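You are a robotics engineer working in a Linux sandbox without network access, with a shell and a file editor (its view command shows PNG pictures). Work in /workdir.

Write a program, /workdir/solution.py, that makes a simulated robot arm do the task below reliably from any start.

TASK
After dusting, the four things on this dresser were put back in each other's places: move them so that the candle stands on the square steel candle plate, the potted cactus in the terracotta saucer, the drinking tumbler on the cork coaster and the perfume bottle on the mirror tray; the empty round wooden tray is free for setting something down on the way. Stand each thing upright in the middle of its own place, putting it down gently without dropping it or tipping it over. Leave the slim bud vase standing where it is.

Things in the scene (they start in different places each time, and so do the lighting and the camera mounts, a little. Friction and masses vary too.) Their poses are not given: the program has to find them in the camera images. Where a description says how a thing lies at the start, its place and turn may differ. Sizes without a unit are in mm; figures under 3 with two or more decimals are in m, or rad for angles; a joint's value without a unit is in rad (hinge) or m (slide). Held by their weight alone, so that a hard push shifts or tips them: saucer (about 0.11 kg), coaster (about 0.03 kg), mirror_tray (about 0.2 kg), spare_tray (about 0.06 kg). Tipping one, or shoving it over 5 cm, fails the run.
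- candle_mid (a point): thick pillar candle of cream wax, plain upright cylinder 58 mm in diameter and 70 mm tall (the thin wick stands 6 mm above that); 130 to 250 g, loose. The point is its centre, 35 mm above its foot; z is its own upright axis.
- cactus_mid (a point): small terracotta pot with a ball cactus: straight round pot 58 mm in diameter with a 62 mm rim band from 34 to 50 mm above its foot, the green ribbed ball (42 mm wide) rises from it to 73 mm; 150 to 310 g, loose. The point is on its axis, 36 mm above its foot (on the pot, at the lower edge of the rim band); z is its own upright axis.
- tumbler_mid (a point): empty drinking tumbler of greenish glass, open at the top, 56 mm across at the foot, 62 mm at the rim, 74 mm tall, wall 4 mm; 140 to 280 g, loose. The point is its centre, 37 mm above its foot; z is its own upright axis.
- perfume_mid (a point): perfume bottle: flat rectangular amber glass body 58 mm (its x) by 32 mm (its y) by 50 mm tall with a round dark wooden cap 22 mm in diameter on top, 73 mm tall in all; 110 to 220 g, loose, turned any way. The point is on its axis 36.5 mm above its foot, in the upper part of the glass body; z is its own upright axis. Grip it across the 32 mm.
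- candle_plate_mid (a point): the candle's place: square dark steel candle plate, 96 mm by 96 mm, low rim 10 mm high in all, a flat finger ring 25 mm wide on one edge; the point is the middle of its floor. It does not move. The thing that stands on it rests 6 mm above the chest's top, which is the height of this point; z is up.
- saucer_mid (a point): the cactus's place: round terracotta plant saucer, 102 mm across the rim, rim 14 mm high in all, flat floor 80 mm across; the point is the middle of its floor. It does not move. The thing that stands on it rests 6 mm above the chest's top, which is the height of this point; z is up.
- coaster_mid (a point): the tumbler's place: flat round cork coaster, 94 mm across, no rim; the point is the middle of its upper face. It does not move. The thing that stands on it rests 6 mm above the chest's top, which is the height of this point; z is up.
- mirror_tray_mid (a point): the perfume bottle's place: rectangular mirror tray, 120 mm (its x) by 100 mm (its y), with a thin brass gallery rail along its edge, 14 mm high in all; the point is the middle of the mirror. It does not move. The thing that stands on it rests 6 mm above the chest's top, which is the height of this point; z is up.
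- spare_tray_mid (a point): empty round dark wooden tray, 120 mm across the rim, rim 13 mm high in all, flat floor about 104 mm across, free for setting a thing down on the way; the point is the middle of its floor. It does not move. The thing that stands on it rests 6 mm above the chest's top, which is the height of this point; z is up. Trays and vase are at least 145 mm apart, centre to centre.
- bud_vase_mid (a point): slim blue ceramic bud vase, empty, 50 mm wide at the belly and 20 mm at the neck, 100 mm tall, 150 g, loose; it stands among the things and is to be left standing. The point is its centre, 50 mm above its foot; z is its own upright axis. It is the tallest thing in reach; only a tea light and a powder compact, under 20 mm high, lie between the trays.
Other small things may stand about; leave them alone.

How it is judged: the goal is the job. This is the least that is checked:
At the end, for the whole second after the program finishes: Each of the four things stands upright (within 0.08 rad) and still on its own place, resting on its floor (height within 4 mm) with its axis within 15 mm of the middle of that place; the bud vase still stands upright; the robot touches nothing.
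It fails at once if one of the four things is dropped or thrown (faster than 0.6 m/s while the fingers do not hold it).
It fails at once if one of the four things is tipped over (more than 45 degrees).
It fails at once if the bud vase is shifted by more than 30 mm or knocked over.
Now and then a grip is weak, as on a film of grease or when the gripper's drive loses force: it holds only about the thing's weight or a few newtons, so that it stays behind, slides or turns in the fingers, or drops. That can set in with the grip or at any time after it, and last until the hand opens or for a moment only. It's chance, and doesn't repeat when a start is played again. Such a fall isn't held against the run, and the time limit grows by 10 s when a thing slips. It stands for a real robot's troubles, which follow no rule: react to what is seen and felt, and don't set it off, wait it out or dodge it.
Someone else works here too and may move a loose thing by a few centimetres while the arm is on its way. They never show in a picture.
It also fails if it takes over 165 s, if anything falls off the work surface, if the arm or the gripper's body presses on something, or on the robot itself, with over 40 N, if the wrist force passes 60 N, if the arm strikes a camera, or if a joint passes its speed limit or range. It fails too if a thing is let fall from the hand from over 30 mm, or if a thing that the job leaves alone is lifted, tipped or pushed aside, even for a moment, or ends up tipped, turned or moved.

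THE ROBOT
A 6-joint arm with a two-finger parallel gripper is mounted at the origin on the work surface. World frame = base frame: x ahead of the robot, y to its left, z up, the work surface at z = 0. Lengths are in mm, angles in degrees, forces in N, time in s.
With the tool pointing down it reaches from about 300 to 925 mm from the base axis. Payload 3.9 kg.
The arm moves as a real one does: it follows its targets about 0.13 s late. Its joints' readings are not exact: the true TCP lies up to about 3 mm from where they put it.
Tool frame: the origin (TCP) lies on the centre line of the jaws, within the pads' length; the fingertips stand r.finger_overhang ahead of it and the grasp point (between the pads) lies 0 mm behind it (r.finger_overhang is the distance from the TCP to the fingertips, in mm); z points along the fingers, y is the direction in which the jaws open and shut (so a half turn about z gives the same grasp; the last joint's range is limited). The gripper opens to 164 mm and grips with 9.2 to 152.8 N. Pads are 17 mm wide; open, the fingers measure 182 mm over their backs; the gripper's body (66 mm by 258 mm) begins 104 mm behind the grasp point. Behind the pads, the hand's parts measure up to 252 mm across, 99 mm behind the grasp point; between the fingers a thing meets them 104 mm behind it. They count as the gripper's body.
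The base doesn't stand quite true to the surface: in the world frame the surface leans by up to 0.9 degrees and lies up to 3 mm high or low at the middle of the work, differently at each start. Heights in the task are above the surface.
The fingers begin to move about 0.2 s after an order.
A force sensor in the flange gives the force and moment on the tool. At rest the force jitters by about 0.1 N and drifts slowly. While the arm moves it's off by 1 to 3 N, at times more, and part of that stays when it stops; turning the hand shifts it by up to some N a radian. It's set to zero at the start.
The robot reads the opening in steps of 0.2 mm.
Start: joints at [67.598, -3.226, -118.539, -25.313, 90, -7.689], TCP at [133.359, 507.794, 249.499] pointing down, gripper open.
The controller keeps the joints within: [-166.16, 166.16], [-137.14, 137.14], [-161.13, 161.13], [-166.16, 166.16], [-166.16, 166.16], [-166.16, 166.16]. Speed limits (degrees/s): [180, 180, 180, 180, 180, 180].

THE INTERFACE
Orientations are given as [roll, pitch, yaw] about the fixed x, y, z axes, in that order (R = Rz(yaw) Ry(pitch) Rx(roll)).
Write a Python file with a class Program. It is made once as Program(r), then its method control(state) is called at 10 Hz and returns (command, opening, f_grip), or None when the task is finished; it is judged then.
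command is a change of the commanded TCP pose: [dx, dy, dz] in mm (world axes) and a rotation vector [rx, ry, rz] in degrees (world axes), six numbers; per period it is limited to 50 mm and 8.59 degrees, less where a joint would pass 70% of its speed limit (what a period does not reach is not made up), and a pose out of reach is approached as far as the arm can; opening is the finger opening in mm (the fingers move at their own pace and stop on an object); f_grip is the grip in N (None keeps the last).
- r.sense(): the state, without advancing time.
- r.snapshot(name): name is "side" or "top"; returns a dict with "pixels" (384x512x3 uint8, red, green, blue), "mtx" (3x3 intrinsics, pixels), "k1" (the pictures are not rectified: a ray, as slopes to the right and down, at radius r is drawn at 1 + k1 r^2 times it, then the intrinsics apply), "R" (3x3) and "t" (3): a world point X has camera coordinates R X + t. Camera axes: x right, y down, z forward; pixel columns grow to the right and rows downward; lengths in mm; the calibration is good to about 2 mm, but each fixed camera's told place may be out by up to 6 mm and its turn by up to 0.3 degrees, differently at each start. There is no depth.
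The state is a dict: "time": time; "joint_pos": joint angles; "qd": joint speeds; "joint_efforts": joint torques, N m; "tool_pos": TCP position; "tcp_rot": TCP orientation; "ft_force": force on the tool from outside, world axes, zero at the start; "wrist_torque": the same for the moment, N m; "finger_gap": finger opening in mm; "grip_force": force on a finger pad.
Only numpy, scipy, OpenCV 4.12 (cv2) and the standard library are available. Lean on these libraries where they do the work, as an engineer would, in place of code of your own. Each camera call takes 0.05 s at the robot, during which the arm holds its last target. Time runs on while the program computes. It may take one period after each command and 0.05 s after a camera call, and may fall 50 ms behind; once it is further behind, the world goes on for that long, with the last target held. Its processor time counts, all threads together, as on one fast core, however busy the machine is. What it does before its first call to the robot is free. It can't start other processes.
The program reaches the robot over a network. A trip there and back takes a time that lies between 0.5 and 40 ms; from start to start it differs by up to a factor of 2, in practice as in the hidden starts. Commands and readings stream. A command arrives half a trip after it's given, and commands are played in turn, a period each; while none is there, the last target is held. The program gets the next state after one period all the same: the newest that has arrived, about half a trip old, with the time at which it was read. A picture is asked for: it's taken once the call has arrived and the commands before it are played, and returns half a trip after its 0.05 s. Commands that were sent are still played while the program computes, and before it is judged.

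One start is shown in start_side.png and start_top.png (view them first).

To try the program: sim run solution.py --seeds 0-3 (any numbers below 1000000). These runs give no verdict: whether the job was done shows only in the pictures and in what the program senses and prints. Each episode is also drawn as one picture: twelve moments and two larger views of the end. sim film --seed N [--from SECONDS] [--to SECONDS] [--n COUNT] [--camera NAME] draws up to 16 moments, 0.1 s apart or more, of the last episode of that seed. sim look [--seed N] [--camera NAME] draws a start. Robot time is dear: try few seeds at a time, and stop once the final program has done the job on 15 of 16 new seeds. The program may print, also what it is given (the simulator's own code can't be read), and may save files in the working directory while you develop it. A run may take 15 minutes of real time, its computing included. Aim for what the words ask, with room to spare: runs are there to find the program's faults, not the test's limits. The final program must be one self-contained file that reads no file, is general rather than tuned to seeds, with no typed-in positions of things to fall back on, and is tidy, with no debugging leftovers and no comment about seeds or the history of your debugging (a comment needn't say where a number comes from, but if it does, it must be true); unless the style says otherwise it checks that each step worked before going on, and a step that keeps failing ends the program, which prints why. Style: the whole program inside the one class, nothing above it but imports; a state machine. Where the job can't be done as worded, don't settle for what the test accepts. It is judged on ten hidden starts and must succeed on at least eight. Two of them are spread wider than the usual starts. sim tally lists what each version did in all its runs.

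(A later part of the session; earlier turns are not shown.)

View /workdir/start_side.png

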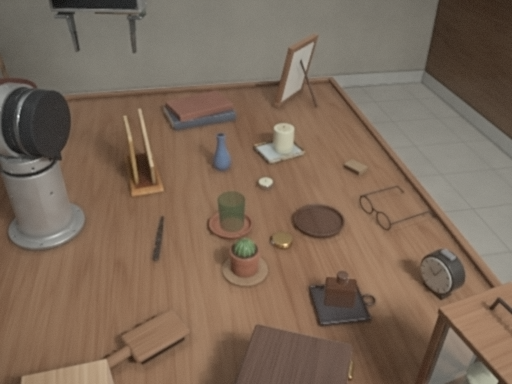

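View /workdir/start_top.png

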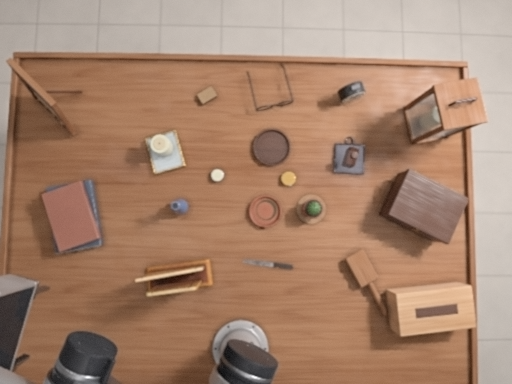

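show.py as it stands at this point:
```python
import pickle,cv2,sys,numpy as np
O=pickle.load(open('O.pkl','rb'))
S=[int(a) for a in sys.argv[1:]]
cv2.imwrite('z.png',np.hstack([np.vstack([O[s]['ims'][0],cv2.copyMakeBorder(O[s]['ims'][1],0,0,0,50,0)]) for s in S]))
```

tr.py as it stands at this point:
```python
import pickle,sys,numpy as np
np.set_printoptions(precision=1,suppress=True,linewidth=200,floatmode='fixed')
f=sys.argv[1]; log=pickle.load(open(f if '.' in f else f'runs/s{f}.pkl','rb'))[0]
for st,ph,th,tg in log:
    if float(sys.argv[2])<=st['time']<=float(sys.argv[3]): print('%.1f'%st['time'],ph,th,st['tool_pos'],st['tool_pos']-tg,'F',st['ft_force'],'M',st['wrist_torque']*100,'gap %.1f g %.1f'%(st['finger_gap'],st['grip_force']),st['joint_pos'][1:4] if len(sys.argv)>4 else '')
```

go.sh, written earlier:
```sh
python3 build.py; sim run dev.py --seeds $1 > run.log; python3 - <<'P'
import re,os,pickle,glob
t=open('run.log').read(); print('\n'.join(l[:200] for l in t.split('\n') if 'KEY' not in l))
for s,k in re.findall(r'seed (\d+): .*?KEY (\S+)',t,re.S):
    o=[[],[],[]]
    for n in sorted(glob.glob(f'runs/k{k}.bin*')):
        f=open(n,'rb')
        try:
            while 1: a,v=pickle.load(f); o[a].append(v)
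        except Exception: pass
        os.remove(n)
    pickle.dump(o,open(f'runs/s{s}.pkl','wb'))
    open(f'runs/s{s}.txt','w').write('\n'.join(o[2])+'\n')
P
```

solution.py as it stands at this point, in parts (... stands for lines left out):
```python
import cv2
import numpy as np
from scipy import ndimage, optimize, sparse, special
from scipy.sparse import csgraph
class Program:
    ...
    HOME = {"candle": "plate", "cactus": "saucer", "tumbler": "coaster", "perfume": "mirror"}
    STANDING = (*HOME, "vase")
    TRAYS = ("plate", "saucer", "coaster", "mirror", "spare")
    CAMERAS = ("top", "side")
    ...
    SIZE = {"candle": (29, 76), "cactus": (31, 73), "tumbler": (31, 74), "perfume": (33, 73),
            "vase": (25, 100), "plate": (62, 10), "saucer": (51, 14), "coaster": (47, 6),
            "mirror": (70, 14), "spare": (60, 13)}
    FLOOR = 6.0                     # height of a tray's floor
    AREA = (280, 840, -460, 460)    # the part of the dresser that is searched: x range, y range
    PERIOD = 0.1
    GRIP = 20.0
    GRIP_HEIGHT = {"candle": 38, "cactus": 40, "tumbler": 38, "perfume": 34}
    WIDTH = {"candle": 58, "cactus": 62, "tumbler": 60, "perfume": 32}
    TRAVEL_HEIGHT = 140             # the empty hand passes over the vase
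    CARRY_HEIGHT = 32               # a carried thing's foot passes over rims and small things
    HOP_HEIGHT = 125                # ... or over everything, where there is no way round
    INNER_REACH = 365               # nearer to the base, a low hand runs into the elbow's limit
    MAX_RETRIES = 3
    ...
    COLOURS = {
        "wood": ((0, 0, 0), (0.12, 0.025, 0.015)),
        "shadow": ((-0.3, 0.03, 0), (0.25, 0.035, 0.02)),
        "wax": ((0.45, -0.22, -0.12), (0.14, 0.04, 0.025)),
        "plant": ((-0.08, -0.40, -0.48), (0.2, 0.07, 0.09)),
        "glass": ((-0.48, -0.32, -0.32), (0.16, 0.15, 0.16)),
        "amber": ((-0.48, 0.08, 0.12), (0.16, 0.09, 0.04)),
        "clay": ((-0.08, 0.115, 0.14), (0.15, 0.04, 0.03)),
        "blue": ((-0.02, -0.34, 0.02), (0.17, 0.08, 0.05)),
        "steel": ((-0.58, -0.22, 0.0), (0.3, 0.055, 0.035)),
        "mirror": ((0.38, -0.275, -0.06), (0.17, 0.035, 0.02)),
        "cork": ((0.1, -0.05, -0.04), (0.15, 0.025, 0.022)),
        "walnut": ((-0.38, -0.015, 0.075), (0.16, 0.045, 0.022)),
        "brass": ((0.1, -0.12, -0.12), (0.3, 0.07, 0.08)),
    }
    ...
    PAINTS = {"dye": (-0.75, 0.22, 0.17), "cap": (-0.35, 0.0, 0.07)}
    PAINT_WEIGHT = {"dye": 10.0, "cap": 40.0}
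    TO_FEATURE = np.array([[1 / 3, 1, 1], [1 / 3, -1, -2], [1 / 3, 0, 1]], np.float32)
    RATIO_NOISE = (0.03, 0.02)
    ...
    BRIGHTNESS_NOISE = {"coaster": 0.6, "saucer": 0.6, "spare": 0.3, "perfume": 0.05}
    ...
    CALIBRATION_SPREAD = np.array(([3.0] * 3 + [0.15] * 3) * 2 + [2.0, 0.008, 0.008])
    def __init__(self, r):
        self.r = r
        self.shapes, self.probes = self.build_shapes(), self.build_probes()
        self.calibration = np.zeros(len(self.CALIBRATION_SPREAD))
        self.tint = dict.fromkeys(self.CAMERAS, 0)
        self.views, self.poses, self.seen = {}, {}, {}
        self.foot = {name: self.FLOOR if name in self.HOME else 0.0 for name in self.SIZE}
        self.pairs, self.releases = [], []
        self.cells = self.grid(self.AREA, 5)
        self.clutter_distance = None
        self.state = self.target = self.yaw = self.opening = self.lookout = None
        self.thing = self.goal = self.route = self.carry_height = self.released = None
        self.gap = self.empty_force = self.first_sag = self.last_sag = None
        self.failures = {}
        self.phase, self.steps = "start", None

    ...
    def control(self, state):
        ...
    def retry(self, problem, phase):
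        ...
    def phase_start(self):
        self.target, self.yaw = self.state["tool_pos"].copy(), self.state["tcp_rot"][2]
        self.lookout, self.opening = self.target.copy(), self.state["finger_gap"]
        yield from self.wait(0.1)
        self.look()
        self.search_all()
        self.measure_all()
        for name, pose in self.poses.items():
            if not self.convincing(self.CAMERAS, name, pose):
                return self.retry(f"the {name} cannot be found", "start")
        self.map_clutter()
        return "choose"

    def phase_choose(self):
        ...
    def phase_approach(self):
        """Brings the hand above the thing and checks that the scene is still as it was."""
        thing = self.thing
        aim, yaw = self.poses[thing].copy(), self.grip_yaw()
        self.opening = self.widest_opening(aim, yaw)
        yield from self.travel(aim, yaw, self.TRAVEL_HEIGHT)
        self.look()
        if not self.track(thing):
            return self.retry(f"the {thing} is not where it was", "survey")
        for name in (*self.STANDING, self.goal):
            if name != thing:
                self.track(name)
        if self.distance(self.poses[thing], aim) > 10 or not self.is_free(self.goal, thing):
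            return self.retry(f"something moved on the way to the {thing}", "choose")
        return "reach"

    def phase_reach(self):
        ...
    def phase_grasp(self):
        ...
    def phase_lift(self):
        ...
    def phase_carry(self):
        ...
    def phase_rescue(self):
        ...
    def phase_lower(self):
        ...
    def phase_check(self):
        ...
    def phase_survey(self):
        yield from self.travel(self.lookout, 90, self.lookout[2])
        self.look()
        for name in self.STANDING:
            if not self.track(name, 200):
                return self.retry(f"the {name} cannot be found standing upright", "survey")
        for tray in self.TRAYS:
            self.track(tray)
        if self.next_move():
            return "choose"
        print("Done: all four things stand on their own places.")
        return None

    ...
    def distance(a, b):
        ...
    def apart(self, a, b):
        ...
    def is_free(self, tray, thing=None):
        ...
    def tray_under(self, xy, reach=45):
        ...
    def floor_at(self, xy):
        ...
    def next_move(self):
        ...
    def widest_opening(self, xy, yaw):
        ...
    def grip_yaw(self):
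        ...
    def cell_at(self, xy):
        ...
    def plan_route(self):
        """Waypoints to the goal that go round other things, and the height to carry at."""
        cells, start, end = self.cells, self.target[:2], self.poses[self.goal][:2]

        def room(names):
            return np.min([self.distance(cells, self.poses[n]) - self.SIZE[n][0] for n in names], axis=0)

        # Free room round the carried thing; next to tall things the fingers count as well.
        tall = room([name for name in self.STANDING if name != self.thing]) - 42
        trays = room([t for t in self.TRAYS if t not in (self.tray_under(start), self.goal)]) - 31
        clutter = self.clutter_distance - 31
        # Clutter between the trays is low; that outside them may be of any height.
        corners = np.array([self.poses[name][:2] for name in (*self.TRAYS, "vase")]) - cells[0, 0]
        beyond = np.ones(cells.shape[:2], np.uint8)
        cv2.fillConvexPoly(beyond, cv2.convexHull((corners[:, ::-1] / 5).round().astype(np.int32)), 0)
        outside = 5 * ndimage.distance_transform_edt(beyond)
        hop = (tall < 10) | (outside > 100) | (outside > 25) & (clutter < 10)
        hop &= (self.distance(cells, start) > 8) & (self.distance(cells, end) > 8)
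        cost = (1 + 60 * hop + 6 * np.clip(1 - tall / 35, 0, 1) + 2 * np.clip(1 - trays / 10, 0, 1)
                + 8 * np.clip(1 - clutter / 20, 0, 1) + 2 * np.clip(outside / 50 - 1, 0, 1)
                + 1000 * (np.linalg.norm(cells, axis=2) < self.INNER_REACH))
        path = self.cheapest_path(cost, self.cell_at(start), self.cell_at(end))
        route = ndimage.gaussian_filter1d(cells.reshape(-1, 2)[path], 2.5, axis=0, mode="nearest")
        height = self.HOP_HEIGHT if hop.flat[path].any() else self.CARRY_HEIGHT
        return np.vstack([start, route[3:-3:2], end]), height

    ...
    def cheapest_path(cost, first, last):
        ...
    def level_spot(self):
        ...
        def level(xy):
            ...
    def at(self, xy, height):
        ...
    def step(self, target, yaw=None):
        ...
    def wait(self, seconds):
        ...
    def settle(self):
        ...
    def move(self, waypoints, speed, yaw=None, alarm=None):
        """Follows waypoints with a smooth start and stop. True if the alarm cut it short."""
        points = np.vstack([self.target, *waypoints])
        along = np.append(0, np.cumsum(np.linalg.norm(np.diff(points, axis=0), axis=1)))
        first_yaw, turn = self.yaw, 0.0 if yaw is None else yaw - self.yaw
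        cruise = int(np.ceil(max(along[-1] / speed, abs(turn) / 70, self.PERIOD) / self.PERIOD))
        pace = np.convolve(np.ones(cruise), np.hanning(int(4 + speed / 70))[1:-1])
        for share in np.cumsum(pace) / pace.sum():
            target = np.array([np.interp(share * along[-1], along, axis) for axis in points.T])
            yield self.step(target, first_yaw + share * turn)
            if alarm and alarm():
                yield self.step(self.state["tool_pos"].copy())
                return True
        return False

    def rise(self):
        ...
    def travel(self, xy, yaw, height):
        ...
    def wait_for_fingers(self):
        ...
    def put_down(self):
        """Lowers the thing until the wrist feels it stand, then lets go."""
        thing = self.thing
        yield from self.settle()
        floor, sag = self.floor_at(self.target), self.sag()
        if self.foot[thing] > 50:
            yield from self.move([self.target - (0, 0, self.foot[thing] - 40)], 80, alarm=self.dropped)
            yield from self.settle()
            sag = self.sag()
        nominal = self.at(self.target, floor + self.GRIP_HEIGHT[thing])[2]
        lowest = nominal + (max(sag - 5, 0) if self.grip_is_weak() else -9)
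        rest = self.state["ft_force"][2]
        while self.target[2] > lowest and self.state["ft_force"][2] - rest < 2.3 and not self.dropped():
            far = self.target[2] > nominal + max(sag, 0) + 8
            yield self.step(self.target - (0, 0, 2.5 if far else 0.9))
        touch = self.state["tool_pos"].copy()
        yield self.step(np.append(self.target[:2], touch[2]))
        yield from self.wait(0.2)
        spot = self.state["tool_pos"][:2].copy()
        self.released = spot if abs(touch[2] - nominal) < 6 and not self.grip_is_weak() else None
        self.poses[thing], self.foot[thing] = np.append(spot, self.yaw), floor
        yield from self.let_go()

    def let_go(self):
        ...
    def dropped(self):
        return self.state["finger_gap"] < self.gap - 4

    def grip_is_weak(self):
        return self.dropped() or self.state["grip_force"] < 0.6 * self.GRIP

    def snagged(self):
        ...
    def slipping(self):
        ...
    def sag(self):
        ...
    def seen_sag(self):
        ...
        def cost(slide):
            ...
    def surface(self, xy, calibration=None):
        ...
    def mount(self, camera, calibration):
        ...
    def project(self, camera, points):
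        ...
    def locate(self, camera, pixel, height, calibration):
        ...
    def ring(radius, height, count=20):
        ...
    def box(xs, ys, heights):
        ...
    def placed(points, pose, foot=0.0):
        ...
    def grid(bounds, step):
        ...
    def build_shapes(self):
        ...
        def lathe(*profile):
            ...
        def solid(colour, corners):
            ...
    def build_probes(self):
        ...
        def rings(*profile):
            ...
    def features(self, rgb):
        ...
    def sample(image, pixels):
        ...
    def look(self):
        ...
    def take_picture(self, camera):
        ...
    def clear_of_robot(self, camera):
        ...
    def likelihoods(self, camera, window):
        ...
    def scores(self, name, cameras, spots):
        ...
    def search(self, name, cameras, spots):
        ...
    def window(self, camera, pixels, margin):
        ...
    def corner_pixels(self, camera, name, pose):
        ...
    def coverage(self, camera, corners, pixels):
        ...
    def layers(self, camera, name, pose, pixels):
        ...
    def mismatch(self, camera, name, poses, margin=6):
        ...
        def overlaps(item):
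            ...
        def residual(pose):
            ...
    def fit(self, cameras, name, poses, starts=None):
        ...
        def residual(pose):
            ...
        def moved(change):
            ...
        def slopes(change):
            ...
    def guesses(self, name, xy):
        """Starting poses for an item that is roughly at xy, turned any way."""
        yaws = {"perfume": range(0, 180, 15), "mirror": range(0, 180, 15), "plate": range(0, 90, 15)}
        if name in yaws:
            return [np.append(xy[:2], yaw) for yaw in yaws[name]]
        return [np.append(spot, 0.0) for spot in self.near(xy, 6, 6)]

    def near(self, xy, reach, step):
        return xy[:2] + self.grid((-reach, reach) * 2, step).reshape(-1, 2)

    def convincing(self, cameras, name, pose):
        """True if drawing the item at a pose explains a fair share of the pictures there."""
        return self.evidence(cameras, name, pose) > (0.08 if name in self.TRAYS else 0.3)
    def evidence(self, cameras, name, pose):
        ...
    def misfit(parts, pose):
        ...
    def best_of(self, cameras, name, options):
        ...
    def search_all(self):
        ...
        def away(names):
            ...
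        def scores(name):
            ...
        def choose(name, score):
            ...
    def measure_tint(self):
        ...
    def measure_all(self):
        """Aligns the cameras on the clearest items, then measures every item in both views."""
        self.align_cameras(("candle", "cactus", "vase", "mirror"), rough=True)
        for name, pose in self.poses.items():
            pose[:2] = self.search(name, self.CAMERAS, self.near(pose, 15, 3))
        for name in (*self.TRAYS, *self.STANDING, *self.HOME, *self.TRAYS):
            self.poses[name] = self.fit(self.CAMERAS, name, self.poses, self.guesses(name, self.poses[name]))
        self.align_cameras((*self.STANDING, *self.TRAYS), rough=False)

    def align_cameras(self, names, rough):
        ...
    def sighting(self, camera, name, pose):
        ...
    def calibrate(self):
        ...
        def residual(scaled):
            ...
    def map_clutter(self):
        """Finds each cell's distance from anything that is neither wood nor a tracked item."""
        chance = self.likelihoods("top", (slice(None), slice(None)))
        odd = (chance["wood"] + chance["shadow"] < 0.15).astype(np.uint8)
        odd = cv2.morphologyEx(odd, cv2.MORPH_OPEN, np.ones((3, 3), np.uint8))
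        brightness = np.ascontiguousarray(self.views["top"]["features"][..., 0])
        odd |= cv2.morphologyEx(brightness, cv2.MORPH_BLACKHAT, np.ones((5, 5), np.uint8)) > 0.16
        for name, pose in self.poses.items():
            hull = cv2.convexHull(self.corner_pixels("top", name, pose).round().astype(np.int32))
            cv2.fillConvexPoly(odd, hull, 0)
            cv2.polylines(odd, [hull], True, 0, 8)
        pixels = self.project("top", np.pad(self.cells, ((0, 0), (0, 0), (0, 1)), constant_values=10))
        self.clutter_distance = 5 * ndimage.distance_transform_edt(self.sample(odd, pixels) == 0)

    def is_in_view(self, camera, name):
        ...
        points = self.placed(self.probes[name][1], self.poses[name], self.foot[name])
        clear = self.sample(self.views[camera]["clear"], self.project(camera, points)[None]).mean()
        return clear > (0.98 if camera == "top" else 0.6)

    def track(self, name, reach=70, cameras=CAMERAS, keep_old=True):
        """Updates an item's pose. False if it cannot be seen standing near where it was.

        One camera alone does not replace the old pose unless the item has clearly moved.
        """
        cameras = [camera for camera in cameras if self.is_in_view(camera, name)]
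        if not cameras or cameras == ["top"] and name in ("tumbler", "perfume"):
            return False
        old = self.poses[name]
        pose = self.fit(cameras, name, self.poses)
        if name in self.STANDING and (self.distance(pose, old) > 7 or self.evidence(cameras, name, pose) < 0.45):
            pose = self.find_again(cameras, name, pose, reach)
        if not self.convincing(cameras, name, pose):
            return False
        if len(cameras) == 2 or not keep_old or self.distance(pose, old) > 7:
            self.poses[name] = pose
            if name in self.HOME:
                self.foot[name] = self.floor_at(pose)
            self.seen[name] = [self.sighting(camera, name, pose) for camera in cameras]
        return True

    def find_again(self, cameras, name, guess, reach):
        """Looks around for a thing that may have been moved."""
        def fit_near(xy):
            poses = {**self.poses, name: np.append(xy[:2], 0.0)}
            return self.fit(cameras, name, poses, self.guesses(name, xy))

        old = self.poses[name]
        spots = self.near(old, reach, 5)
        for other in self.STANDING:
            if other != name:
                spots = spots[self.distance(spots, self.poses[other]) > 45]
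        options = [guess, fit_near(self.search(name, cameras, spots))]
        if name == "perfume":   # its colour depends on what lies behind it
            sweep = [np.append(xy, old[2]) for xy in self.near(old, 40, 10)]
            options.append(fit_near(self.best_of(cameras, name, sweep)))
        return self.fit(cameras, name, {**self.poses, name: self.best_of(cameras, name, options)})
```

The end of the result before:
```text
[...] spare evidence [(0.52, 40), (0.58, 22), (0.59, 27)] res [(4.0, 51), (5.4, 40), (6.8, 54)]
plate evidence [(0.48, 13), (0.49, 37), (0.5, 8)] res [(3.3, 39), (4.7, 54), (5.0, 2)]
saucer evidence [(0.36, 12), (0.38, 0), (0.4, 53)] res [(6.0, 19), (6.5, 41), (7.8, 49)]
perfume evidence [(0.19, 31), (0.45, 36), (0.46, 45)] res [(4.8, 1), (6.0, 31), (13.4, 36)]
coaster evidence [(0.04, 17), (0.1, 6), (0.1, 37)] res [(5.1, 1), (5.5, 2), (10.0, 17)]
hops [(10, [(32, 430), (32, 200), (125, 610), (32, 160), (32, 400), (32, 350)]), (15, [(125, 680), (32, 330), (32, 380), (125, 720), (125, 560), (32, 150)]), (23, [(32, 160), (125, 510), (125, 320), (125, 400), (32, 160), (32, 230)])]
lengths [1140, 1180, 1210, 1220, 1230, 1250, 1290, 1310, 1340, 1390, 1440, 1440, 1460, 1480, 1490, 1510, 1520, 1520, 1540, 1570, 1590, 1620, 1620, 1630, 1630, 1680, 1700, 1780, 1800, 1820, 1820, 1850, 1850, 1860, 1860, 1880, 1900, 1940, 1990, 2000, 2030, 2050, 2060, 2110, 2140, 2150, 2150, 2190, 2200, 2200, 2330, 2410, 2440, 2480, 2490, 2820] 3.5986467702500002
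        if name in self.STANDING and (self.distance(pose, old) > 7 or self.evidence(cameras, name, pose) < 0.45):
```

```bash
cd /workdir; python3 show.py 31 36 17 15; mv z.png z2.png; python3 show.py 10 23 6 37; python3 -c "
import cv2,numpy as np
cv2.imwrite('z.png',np.vstack([cv2.imread('z2.png'),cv2.imread('z.png')]))"
```

View /workdir/z.png

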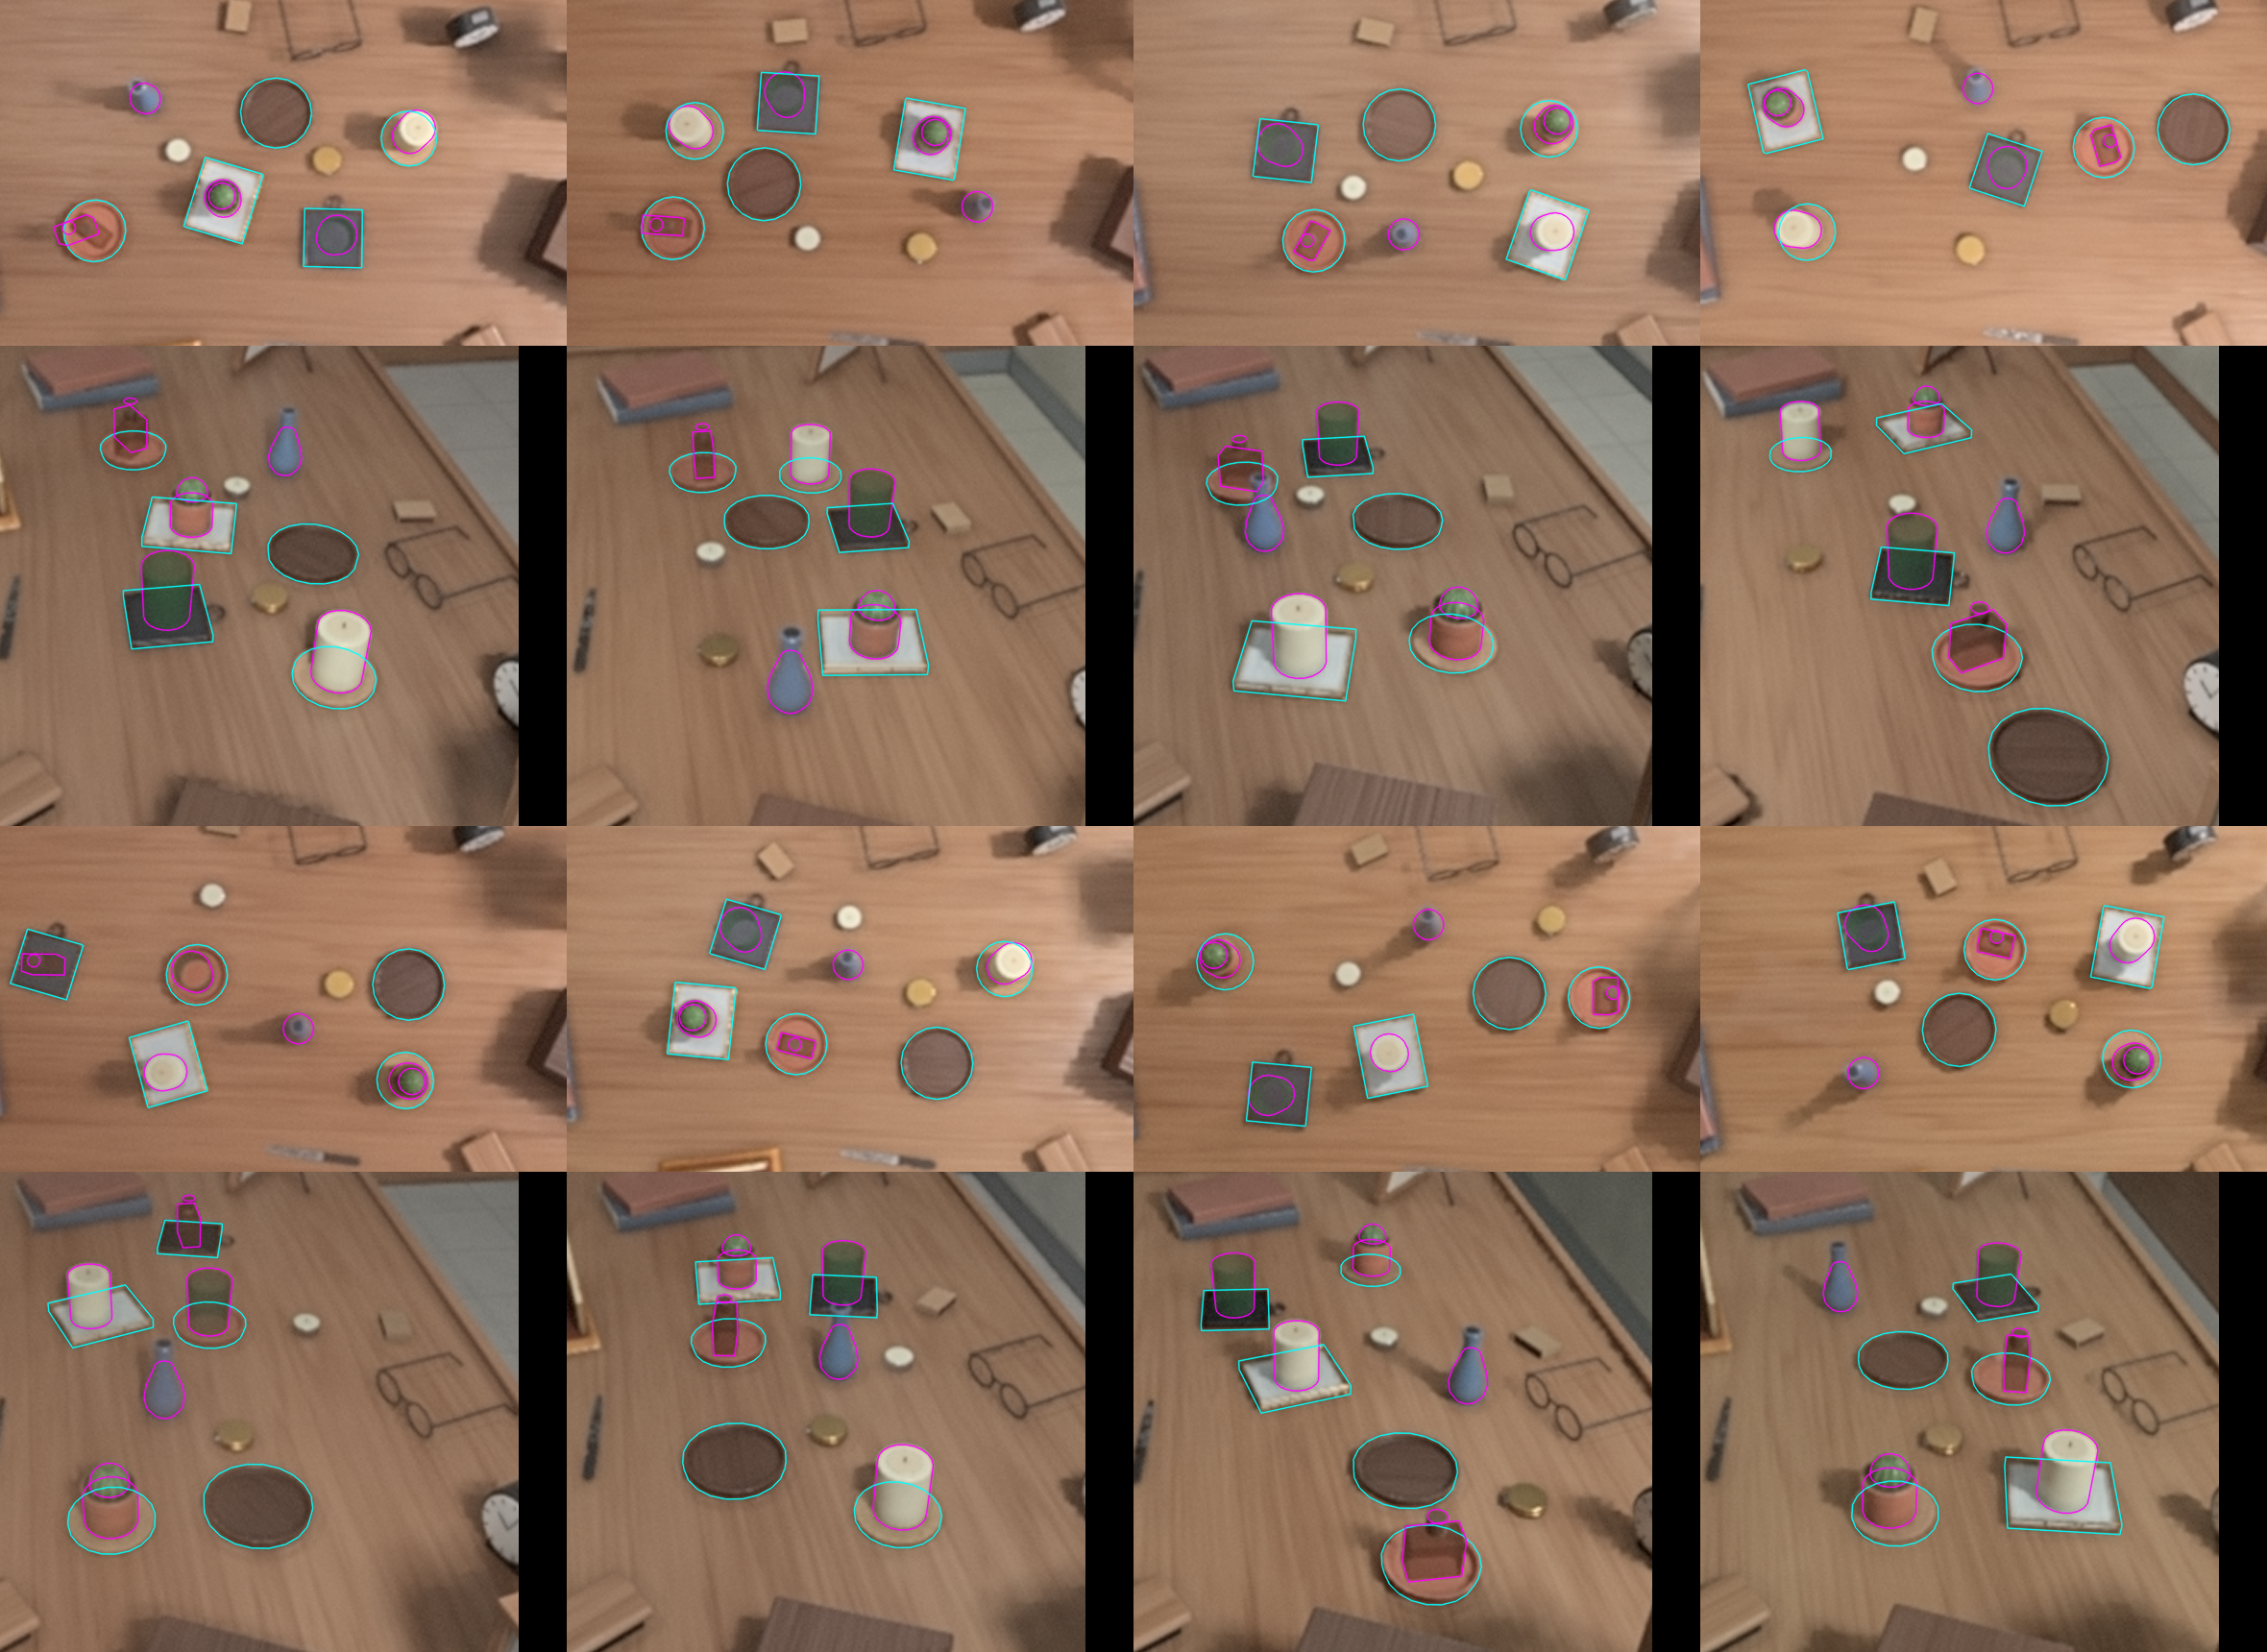

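```bash
cd /workdir; python3 - <<'E'
s=open('solution.py').read()
def rep(a,b):
    global s
    assert s.count(a)==1,(a,s.count(a)); s=s.replace(a,b)
rep('''            if not self.convincing(self.CAMERAS, name, pose):
                return self.retry(f"the {name} cannot be found", "start")
''','''            # The coaster hardly shows under a thing; it is measured again once it is empty.
            if name != "coaster" and not self.convincing(self.CAMERAS, name, pose):
                return self.retry(f"the {name} cannot be found", "start")
''')
rep('''        for name in (*self.STANDING, self.goal):
            if name != thing:
                self.track(name)
''','''        for name in self.STANDING:
            if name != thing:
                self.track(name)
        self.track(self.goal, keep_old=not self.is_free(self.goal))
''')
rep('''        for name in (*self.TRAYS, *self.STANDING, *self.HOME, *self.TRAYS):
            self.poses[name] = self.fit(self.CAMERAS, name, self.poses, self.guesses(name, self.poses[name]))
''','''        for name in (*self.TRAYS, *self.STANDING):
            self.poses[name] = self.fit_near(self.CAMERAS, name, self.poses[name])
        perfume = self.poses["perfume"]
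        middle = self.poses[self.tray_under(perfume, np.inf)]
        starts = [perfume] + [middle + (0, shift, 0) for shift in (-9, 0, 9)]
        options = [self.fit_near(self.CAMERAS, "perfume", start) for start in starts]
        self.poses["perfume"] = self.best_of(self.CAMERAS, "perfume", options)
        for name in (*self.HOME, *self.TRAYS):
            self.poses[name] = self.fit_near(self.CAMERAS, name, self.poses[name])
''')
rep('''        def fit_near(xy):
            poses = {**self.poses, name: np.append(xy[:2], 0.0)}
            return self.fit(cameras, name, poses, self.guesses(name, xy))

''','')
rep("fit_near(self.search(name, cameras, spots))","self.fit_near(cameras, name, self.search(name, cameras, spots))")
rep("options.append(fit_near(self.best_of","options.append(self.fit_near(cameras, name, self.best_of")
rep('''    def near(self''','''    def fit_near(self, cameras, name, xy):
        poses = {**self.poses, name: np.append(xy[:2], 0.0)}
        return self.fit(cameras, name, poses, self.guesses(name, xy))

    def near(self''')
rep('''        if name in self.STANDING and (self.distance(pose, old) > 7 or self.evidence(cameras, name, pose) < 0.45):
''','''        doubtful = self.distance(pose, old) > 7 or self.evidence(cameras, name, pose) < 0.45
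        if doubtful and name in self.STANDING:
''')
rep('''        if len(cameras) == 2 or not keep_old or self.distance(pose, old) > 7:
''','''        good_view = len(cameras) == 2 and name in self.STANDING
        if good_view or not keep_old or self.distance(pose, old) > 7:
''')
rep("One camera alone does not replace the old pose unless the item has clearly moved.","With keep_old, a partial view only replaces the old pose if the item has clearly moved.")
rep('''        self.clutter_distance = 5 * ndimage.distance_transform_edt(self.sample(odd, pixels) == 0)
''','''        # The tea light and the compact are known to be low; other clutter may be of any height.
        bright = ndimage.binary_opening(chance["wax"] + chance["brass"] > 0.5, np.ones((5, 5)))
        unknown = odd & ~ndimage.binary_dilation(bright, np.ones((11, 11)))
        self.clutter_distance, self.unknown_distance = (
            5 * ndimage.distance_transform_edt(self.sample(mask, pixels) == 0) for mask in (odd, unknown))
''')
rep("self.clutter_distance = None","self.clutter_distance = self.unknown_distance = None")
rep("(outside > 25) & (clutter < 10)","(outside > 25) & (self.unknown_distance < 41)")
rep("        # Clutter between the trays is low; that outside them may be of any height.\n","        # Only low things lie between the trays; the route strays little from that area.\n")
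open('solution.py','w').write(s)
E
python3 off.py; time bash go.sh 5-8; grep -h -E "RETRY|touch|RELEASE|FINAL" runs/s[5-8].txt
```

```text
candle evidence [(0.52, 1), (0.54, 40), (0.59, 28)] res [(2.8, 54), (5.0, 15), (5.5, 18)]
cactus evidence [(0.67, 2), (0.67, 6), (0.67, 38)] res [(4.4, 53), (4.6, 38), (4.7, 41)]
tumbler evidence [(0.47, 52), (0.5, 3), (0.52, 8)] res [(4.6, 34), (5.5, 39), (6.8, 41)]
vase evidence [(0.59, 1), (0.6, 51), (0.61, 22)] res [(2.0, 43), (2.2, 27), (2.4, 1)]
mirror evidence [(0.6, 5), (0.62, 7), (0.64, 8)] res [(2.2, 46), (2.4, 38), (2.6, 8)]
spare evidence [(0.52, 40), (0.58, 22), (0.59, 27)] res [(4.0, 51), (5.5, 40), (6.8, 54)]
plate evidence [(0.48, 13), (0.49, 37), (0.5, 8)] res [(3.3, 39), (4.6, 54), (5.1, 2)]
saucer evidence [(0.36, 12), (0.38, 0), (0.4, 53)] res [(6.0, 19), (6.4, 41), (7.8, 49)]
perfume evidence [(0.46, 45), (0.47, 31), (0.48, 6)] res [(3.1, 48), (3.5, 8), (4.8, 1)]
coaster evidence [(0.04, 17), (0.1, 6), (0.1, 37)] res [(5.1, 1), (5.5, 2), (10.0, 17)]
hops []
lengths [1140, 1180, 1210, 1220, 1250, 1290, 1290, 1310, 1340, 1390, 1440, 1460, 1480, 1490, 1510, 1520, 1520, 1520, 1520, 1570, 1590, 1620, 1620, 1630, 1630, 1680, 1700, 1800, 1820, 1820, 1850, 1850, 1860, 1860, 1880, 1900, 1940, 1990, 2000, 2030, 2050, 2060, 2110, 2140, 2150, 2150, 2190, 2200, 2200, 2270, 2330, 2410, 2440, 2480, 2490, 2820] 4.005362541196428
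seed 5: ran (101.69 s, 6.05 s of it while the program computed)
  peaks (forces smoothed over 0.04 s; joint_speed as a share of its limit): {'wrist_N': 22.14, 'joint_speed': 0.33}
  printed:
    50 s: the cactus slipped in the fingers; trying again.
    Done: all four things stand on their own places.
seed 6: ran (93.57 s, 5.68 s of it while the program computed)
  peaks (forces smoothed over 0.04 s; joint_speed as a share of its limit): {'wrist_N': 14.82, 'joint_speed': 0.31}
  printed:
    Done: all four things stand on their own places.
seed 7: ran (82.66 s, 5.8 s of it while the program computed)
  peaks (forces smoothed over 0.04 s; joint_speed as a share of its limit): {'wrist_N': 10.04, 'joint_speed': 0.38}
  printed:
    Done: all four things stand on their own places.
seed 8: ran (110.04 s, 5.48 s of it while the program computed)
  peaks (forces smoothed over 0.04 s; joint_speed as a share of its limit): {'wrist_N': 15.25, 'joint_speed': 0.57}
  printed:
    Done: all four things stand on their own places.
seed 5 drawn, picture: /workdir/pics/film_74_5.png
seed 6 drawn, picture: /workdir/pics/film_74_6.png
seed 7 drawn, picture: /workdir/pics/film_74_7.png
seed 8 drawn, picture: /workdir/pics/film_74_8.png
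4 run

19.5 touch candle 1.69 True
21.6 RELEASE candle [0.2 0.4] to goal [-0.9  2.7]
39.2 touch tumbler 0.03 True
41.3 RELEASE tumbler [-0.1  2.3] to goal [-0.9  2.1]
48.6 touch cactus 20.84 False
50.3 RETRY the cactus slipped in the fingers
51.0 RELEASE cactus [-7.9  1.4] to goal [ -42.9 -379. ]
64.4 touch cactus 1.33 True
66.5 RELEASE cactus [0.  0.3] to goal [0.7 0.3]
80.0 touch perfume -1.29 True
82.1 RELEASE perfume [0. 0.] to goal [ 0.5 -0.1]
94.8 touch candle -0.72 True
96.9 RELEASE candle [-1.7  1.2] to goal [-1.8  0.9]
100.0 FINAL {'candle': [-1.8, -0.3], 'cactus': [0.8, -3.0], 'tumbler': [-1.4, 0.8], 'perfume': [-0.3, -2.0]}
17.1 touch candle -0.67 True
19.2 RELEASE candle [0.4 0.4] to goal [0.1 1.8]
32.6 touch perfume 2.13 True
34.7 RELEASE perfume [-2.1  0.3] to goal [-0.8  2.2]
53.3 touch cactus -1.74 True
55.4 RELEASE cactus [-0.3  1.9] to goal [-1.2  1.8]
68.4 touch tumbler -0.27 True
70.5 RELEASE tumbler [-0.3  0.7] to goal [-0.7  0.9]
87.5 touch candle 2.73 True
89.6 RELEASE candle [ 0.6 -0.6] to goal [ 1.1 -0.2]
91.9 FINAL {'candle': [0.7, -1.6], 'cactus': [-1.2, 0.4], 'tumbler': [-1.0, 0.2], 'perfume': [-0.7, 1.0]}
17.7 touch candle 4.08 True
19.8 RELEASE candle [2.4 2. ] to goal [1.7 4.1]
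31.5 touch tumbler 1.32 True
33.6 RELEASE tumbler [-0.2  3.8] to goal [-1.8  2.9]
46.0 touch cactus 1.31 True
48.1 RELEASE cactus [-0.7  0.2] to goal [-1.1  0.4]
61.0 touch perfume -1.86 True
63.1 RELEASE perfume [-0.9  0.4] to goal [-0.8  1.2]
75.6 touch candle 0.64 True
77.6 RELEASE candle [-0.2  0.3] to goal [0.  0.5]
81.0 FINAL {'candle': [-0.7, -1.2], 'cactus': [-2.0, -1.2], 'tumbler': [-2.4, 0.7], 'perfume': [-1.0, -0.3]}
16.6 touch candle 0.82 True
18.8 RELEASE candle [1.6 0.9] to goal [2.4 0.1]
36.3 touch tumbler 0.21 True
38.4 RELEASE tumbler [-0.1  2.3] to goal [-0.5  2.2]
53.8 touch candle 0.49 True
56.0 RELEASE candle [ 0.3 -1.3] to goal [ 0.9 -0.7]
72.3 touch cactus 1.34 True
74.4 RELEASE cactus [-0.7  2.4] to goal [-0.8  2.6]
88.0 touch perfume 0.32 True
90.1 RELEASE perfume [0.9 0.7] to goal [1.2 1. ]
103.4 touch cactus -0.00 True
105.5 RELEASE cactus [-0.1  0.4] to goal [0.1 0.8]
108.4 FINAL {'candle': [0.6, -2.3], 'cactus': [-0.5, -2.2], 'tumbler': [-0.9, 1.2], 'perfume': [1.2, -1.7]}

real	3m2.925s
user	0m0.920s
sys	0m0.226s
```

```bash
cd /workdir; awk '$1>45 && $1<57' runs/s5.txt; python3 tr.py 5 46.5 49.5; sim film --seed 5 --from 46.5 --to 51 --n 12 --camera side; python3 - <<'E'
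import re,numpy as np
for s in (5,6,7,8):
    v=np.array([float(l.split()[2]) for l in open(f'runs/s{s}.txt') if ' sag ' in l]); print(s,len(v),np.sort(v)[-6:],v.min())
E
grep -h False runs/s[5-8].txt | grep track | awk '$NF>-1'
```

```text
45.8 track cactus True [0. 0. 0.] 0.75
45.8 PHASE grasp cactus saucer
46.6 route 32 430
46.6 PHASE lift cactus saucer
46.8 sag 0.00 [ 629. -154.   46.] 20.00 61.63 [ 0.9 -0.3 -0.8]
47.0 sag 1.50 [ 628. -153.   48.] 20.00 61.63 [ 0.6  0.6 -1.9]
47.1 sag 6.50 [ 628. -153.   54.] 20.00 61.41 [-0.5  0.3 -1.5]
47.3 sag 14.50 [ 629. -154.   61.] 20.00 61.19 [-0.7  0.7 -2. ]
47.4 sag 20.00 [ 631. -155.   66.] 16.48 39.28 [-4.7 -2.9 19.5]
47.4 PHASE rescue cactus saucer
48.1 sag 20.00 [ 632. -155.   66.] 29.48 38.84 [-5.5  1.3 21.3]
48.3 sag 20.00 [ 632. -155.   66.] 29.48 38.84 [-5.4  1.5 21.3]
48.6 touch cactus 20.84 False
50.3 RETRY the cactus slipped in the fingers
50.3 PHASE check cactus saucer
51.0 track cactus True [ -7.9   1.4 -90. ] 0.76
51.0 RELEASE cactus [-7.9  1.4] to goal [ -42.9 -379. ]
51.0 PHASE choose cactus saucer
51.2 PHASE approach cactus saucer
52.2 track cactus True [0. 0. 0.] 0.77
52.2 track candle True [ 0. -0.  0.] 0.76
52.2 track tumbler True [0. 0. 0.] 0.57
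52.2 track perfume True [0. 0. 0.] 0.54
52.2 track vase True [0.2 0.3 0. ] 0.65
52.2 track saucer True [0. 0. 0.] 0.83
52.2 PHASE reach cactus saucer
53.4 track cactus True [0. 0. 0.] 0.76
54.9 track cactus True [0. 0. 0.] 0.75
54.9 PHASE grasp cactus saucer
55.7 route 32 430
55.7 PHASE lift cactus saucer
55.9 sag 0.00 [ 624. -153.   46.] 20.00 61.63 [ 0.6  0.  -1.2]
56.0 sag 0.00 [ 623. -153.   48.] 20.00 61.63 [ 0.2  0.4 -2.9]
56.2 sag 1.00 [ 623. -153.   54.] 20.00 61.63 [-0.6  0.4 -2.5]
56.4 sag 1.00 [ 624. -153.   61.] 20.00 61.63 [-0.2 -0.1 -2.7]
56.5 sag 1.00 [ 624. -153.   67.] 20.00 61.63 [-0.3 -0.1 -3.1]
56.7 sag 0.00 [ 624. -154.   70.] 20.00 61.63 [ 0.1 -0.2 -2.7]
46.6 lift cactus [ 628.9 -153.8   45.8] [ 0.2  0.4 -1.1] F [-0.8 -1.1  1.8] M [-11.2  16.7   2.6] gap 61.6 g 20.0 
46.7 lift cactus [ 628.8 -153.9   45.8] [ 0.2  0.3 -6.1] F [-0.7 -1.0  1.3] M [-12.2   5.0   0.9] gap 61.6 g 20.0 
46.9 lift cactus [ 628.1 -153.5   46.5] [ -0.6   0.7 -11.9] F [ 0.5 -0.6 -2.1] M [ -7.1 -14.0   1.9] gap 61.6 g 20.0 
47.0 lift cactus [ 627.9 -153.5   51.4] [ -0.8   0.7 -13.5] F [-1.3 -1.1 -2.9] M [-6.0  7.9  0.7] gap 61.6 g 20.0 
47.2 lift cactus [ 628.5 -153.7   58.2] [-0.1  0.0 -2.8] F [-0.9 -0.4 -3.0] M [-1.1 -2.6  0.3] gap 61.4 g 20.0 
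47.4 rescue cactus [ 629.5 -154.1   64.7] [ 0.9 -0.4  3.6] F [-7.9  0.5 38.6] M [ -1.5 213.9  -0.3] gap 56.6 g 35.9 
47.5 rescue cactus [ 631.6 -154.9   66.2] [ 3.0 -1.2  5.2] F [-6.1  0.6 21.1] M [ 22.2 188.3  -0.4] gap 38.8 g 29.4 
47.6 rescue cactus [ 631.8 -154.9   66.2] [ 3.2 -1.2  5.2] F [-6.2  0.5 21.5] M [ 24.6 198.3   0.3] gap 38.8 g 29.5 
47.7 rescue cactus [ 631.8 -154.9   66.2] [ 3.2 -1.2  5.2] F [-6.0  0.5 21.4] M [ 23.5 198.1  -1.4] gap 38.8 g 29.5 
47.8 rescue cactus [ 631.9 -154.9   66.2] [ 3.3 -1.2  5.2] F [-6.2  0.6 21.1] M [ 24.4 198.5  -0.8] gap 38.8 g 29.5 
47.9 rescue cactus [ 631.8 -154.9   66.2] [ 3.3 -1.3  5.2] F [-6.3  0.6 21.2] M [ 25.0 200.2  -1.0] gap 38.8 g 29.5 
48.0 rescue cactus [ 631.8 -154.9   66.2] [0.0 0.0 0.0] F [-6.4  0.7 21.3] M [ 24.8 199.7  -1.0] gap 38.8 g 29.5 
48.2 rescue cactus [ 631.9 -155.0   66.2] [ 0.1 -0.0  0.0] F [-6.4  0.5 21.3] M [ 24.4 199.7  -1.4] gap 38.8 g 29.5 
48.4 rescue cactus [ 631.9 -154.9   66.2] [ 0.1 -0.0  0.0] F [-6.3  0.6 21.4] M [ 25.2 198.9  -0.9] gap 38.8 g 29.5 
48.5 rescue cactus [ 631.8 -155.0   66.2] [ 0.0 -0.0 -0.0] F [-6.2  0.8 21.5] M [ 25.4 199.9   0.3] gap 38.8 g 29.5 
48.6 rescue cactus [ 631.8 -154.9   66.2] [ 0.0 -0.0 -0.0] F [-6.3  0.6 21.3] M [ 23.7 199.2  -2.1] gap 38.8 g 29.5 
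48.7 rescue cactus [ 631.8 -154.9   66.2] [-0.0 -0.0 -0.0] F [-6.5  0.8 21.7] M [ 24.2 200.0  -1.6] gap 38.8 g 29.5 
48.8 rescue cactus [ 631.8 -155.0   66.2] [ 0.0 -0.0 -0.0] F [-6.2  0.8 21.4] M [ 24.8 199.6  -1.6] gap 38.8 g 29.5 
48.9 rescue cactus [ 632.2 -154.8   66.3] [0.4 0.2 0.1] F [ 3.7 -0.5 14.2] M [ -2.3 -90.3  -1.3] gap 46.9 g 6.7 
49.0 rescue cactus [ 632.2 -154.7   66.1] [ 0.4  0.2 -0.1] F [ 0.5 -0.9 12.4] M [-7.2  7.5  2.0] gap 61.0 g 5.9 
49.1 rescue cactus [ 631.6 -154.5   65.3] [-0.2  0.4 -0.9] F [-0.1 -0.1  2.6] M [-5.0 -6.2  0.4] gap 75.7 g 1.2 
49.2 rescue cactus [ 630.3 -154.0   63.8] [-1.5  0.9 -2.4] F [-0.4 -0.6  0.4] M [-6.3  2.4  1.4] gap 90.7 g 0.0 
49.3 rescue cactus [ 629.6 -153.8   62.8] [-2.2  1.2 -3.4] F [-0.7 -0.3 -0.1] M [-5.0  3.5  2.7] gap 100.5 g 0.0 
49.4 rescue cactus [ 629.2 -153.6   62.2] [-2.6  1.3 -4.0] F [-0.6 -0.7  0.2] M [-8.1  3.0  1.8] gap 101.8 g 0.0 
49.5 rescue cactus [ 629.0 -153.5   61.9] [-2.8  1.4 -6.3] F [-0.8 -1.1  0.3] M [-7.3  4.4  2.4] gap 102.0 g 0.0 
picture: /workdir/pics/part_0_5.png
5 204 [ 5.5  6.5 14.5 20.  20.  20. ] -5.5
6 211 [4.  4.  4.  4.  6.5 9.5] -6.5
7 146 [5.  5.  5.  5.5 5.5 5.5] -4.0
8 249 [4.  4.  4.  5.5 5.5 7. ] -7.0
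```

View /workdir/pics/part_0_5.png

```bash
cd /workdir; python3 - <<'E'
s=open('solution.py').read()
def rep(a,b):
    global s
    assert s.count(a)==1,(a,s.count(a)); s=s.replace(a,b)
rep('''                yield self.step(self.state["tool_pos"].copy())
''','''                here = self.state["tool_pos"]   # stop where the hand is, but never by going down
                yield self.step(np.append(here[:2], max(here[2], self.target[2])))
''')
rep('''        return self.state["finger_gap"] < self.gap - 4

    def grip_is_weak(self):
        return self.dropped() or self.state["grip_force"] < 0.6 * self.GRIP
''','''        return self.state["finger_gap"] < 15

    def grip_is_weak(self):
        return self.state["finger_gap"] < self.gap - 4 or self.state["grip_force"] < 0.6 * self.GRIP
''')
rep('''        lowest = nominal + (max(sag - 5, 0) if self.grip_is_weak() else -9)
''','''        # A slipping thing may give no push to feel; then the picture says how far to go.
        lowest = nominal + (max(sag - 5, 0) if self.grip_is_weak() or sag > 10 else -9)
''')
open('solution.py','w').write(s)
E
time bash go.sh 9-12; grep -h -E "RETRY|FINAL" runs/s{9,10,11,12}.txt
```

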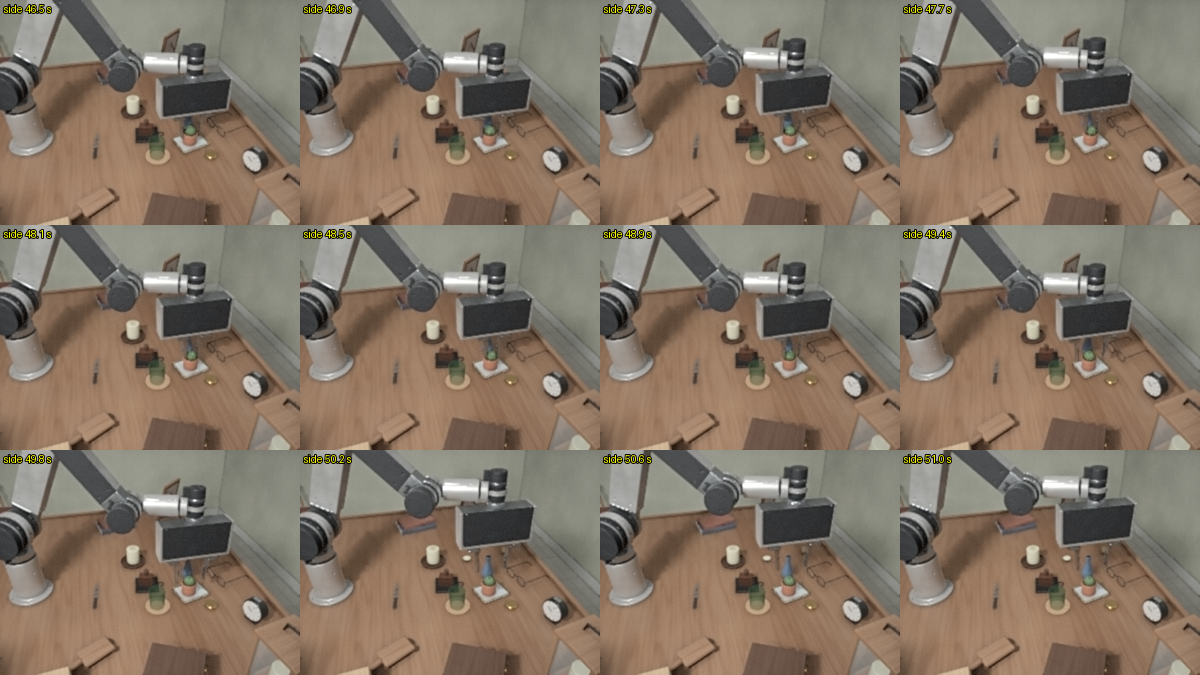

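```text
seed 9: ran (104.82 s, 5.03 s of it while the program computed)
  peaks (forces smoothed over 0.04 s; joint_speed as a share of its limit): {'wrist_N': 11.98, 'joint_speed': 0.5}
  printed:
    Done: all four things stand on their own places.
seed 10: ran (105.97 s, 4.91 s of it while the program computed)
  peaks (forces smoothed over 0.04 s; joint_speed as a share of its limit): {'wrist_N': 18.98, 'joint_speed': 0.3}
  printed:
    Done: all four things stand on their own places.
seed 11: ran (91.19 s, 4.58 s of it while the program computed)
  peaks (forces smoothed over 0.04 s; joint_speed as a share of its limit): {'wrist_N': 10.89, 'joint_speed': 0.31}
  printed:
    Done: all four things stand on their own places.
seed 12: ran (66.42 s, 6.72 s of it while the program computed)
  peaks (forces smoothed over 0.04 s; joint_speed as a share of its limit): {'wrist_N': 10.69, 'joint_speed': 0.5}
  printed:
    31 s: the perfume slipped in the fingers; trying again.
    42 s: the perfume slipped in the fingers; trying again.
    53 s: the perfume slipped in the fingers; trying again.
    62 s: the perfume seemed to slip but is held; trying again.
    Giving up: the perfume slipped in the fingers.
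seed 9 drawn, picture: /workdir/pics/film_78_9.png
seed 10 drawn, picture: /workdir/pics/film_78_10.png
seed 11 drawn, picture: /workdir/pics/film_78_11.png
seed 12 drawn, picture: /workdir/pics/film_78_12.png
4 run

103.1 FINAL {'candle': [-0.7, -2.1], 'cactus': [1.9, -3.1], 'tumbler': [1.3, -0.9], 'perfume': [0.4, 0.3]}
104.2 FINAL {'candle': [2.1, -1.7], 'cactus': [0.9, -0.8], 'tumbler': [-0.0, 1.0], 'perfume': [-0.1, 0.1]}
89.5 FINAL {'candle': [-1.8, -1.7], 'cactus': [-4.1, -2.3], 'tumbler': [0.5, 1.9], 'perfume': [2.9, 2.3]}
30.9 RETRY the perfume slipped in the fingers
42.3 RETRY the perfume slipped in the fingers
53.3 RETRY the perfume slipped in the fingers
61.8 RETRY the perfume seemed to slip but is held
65.1 RETRY the perfume slipped in the fingers

real	2m39.623s
user	0m0.699s
sys	0m0.166s
```

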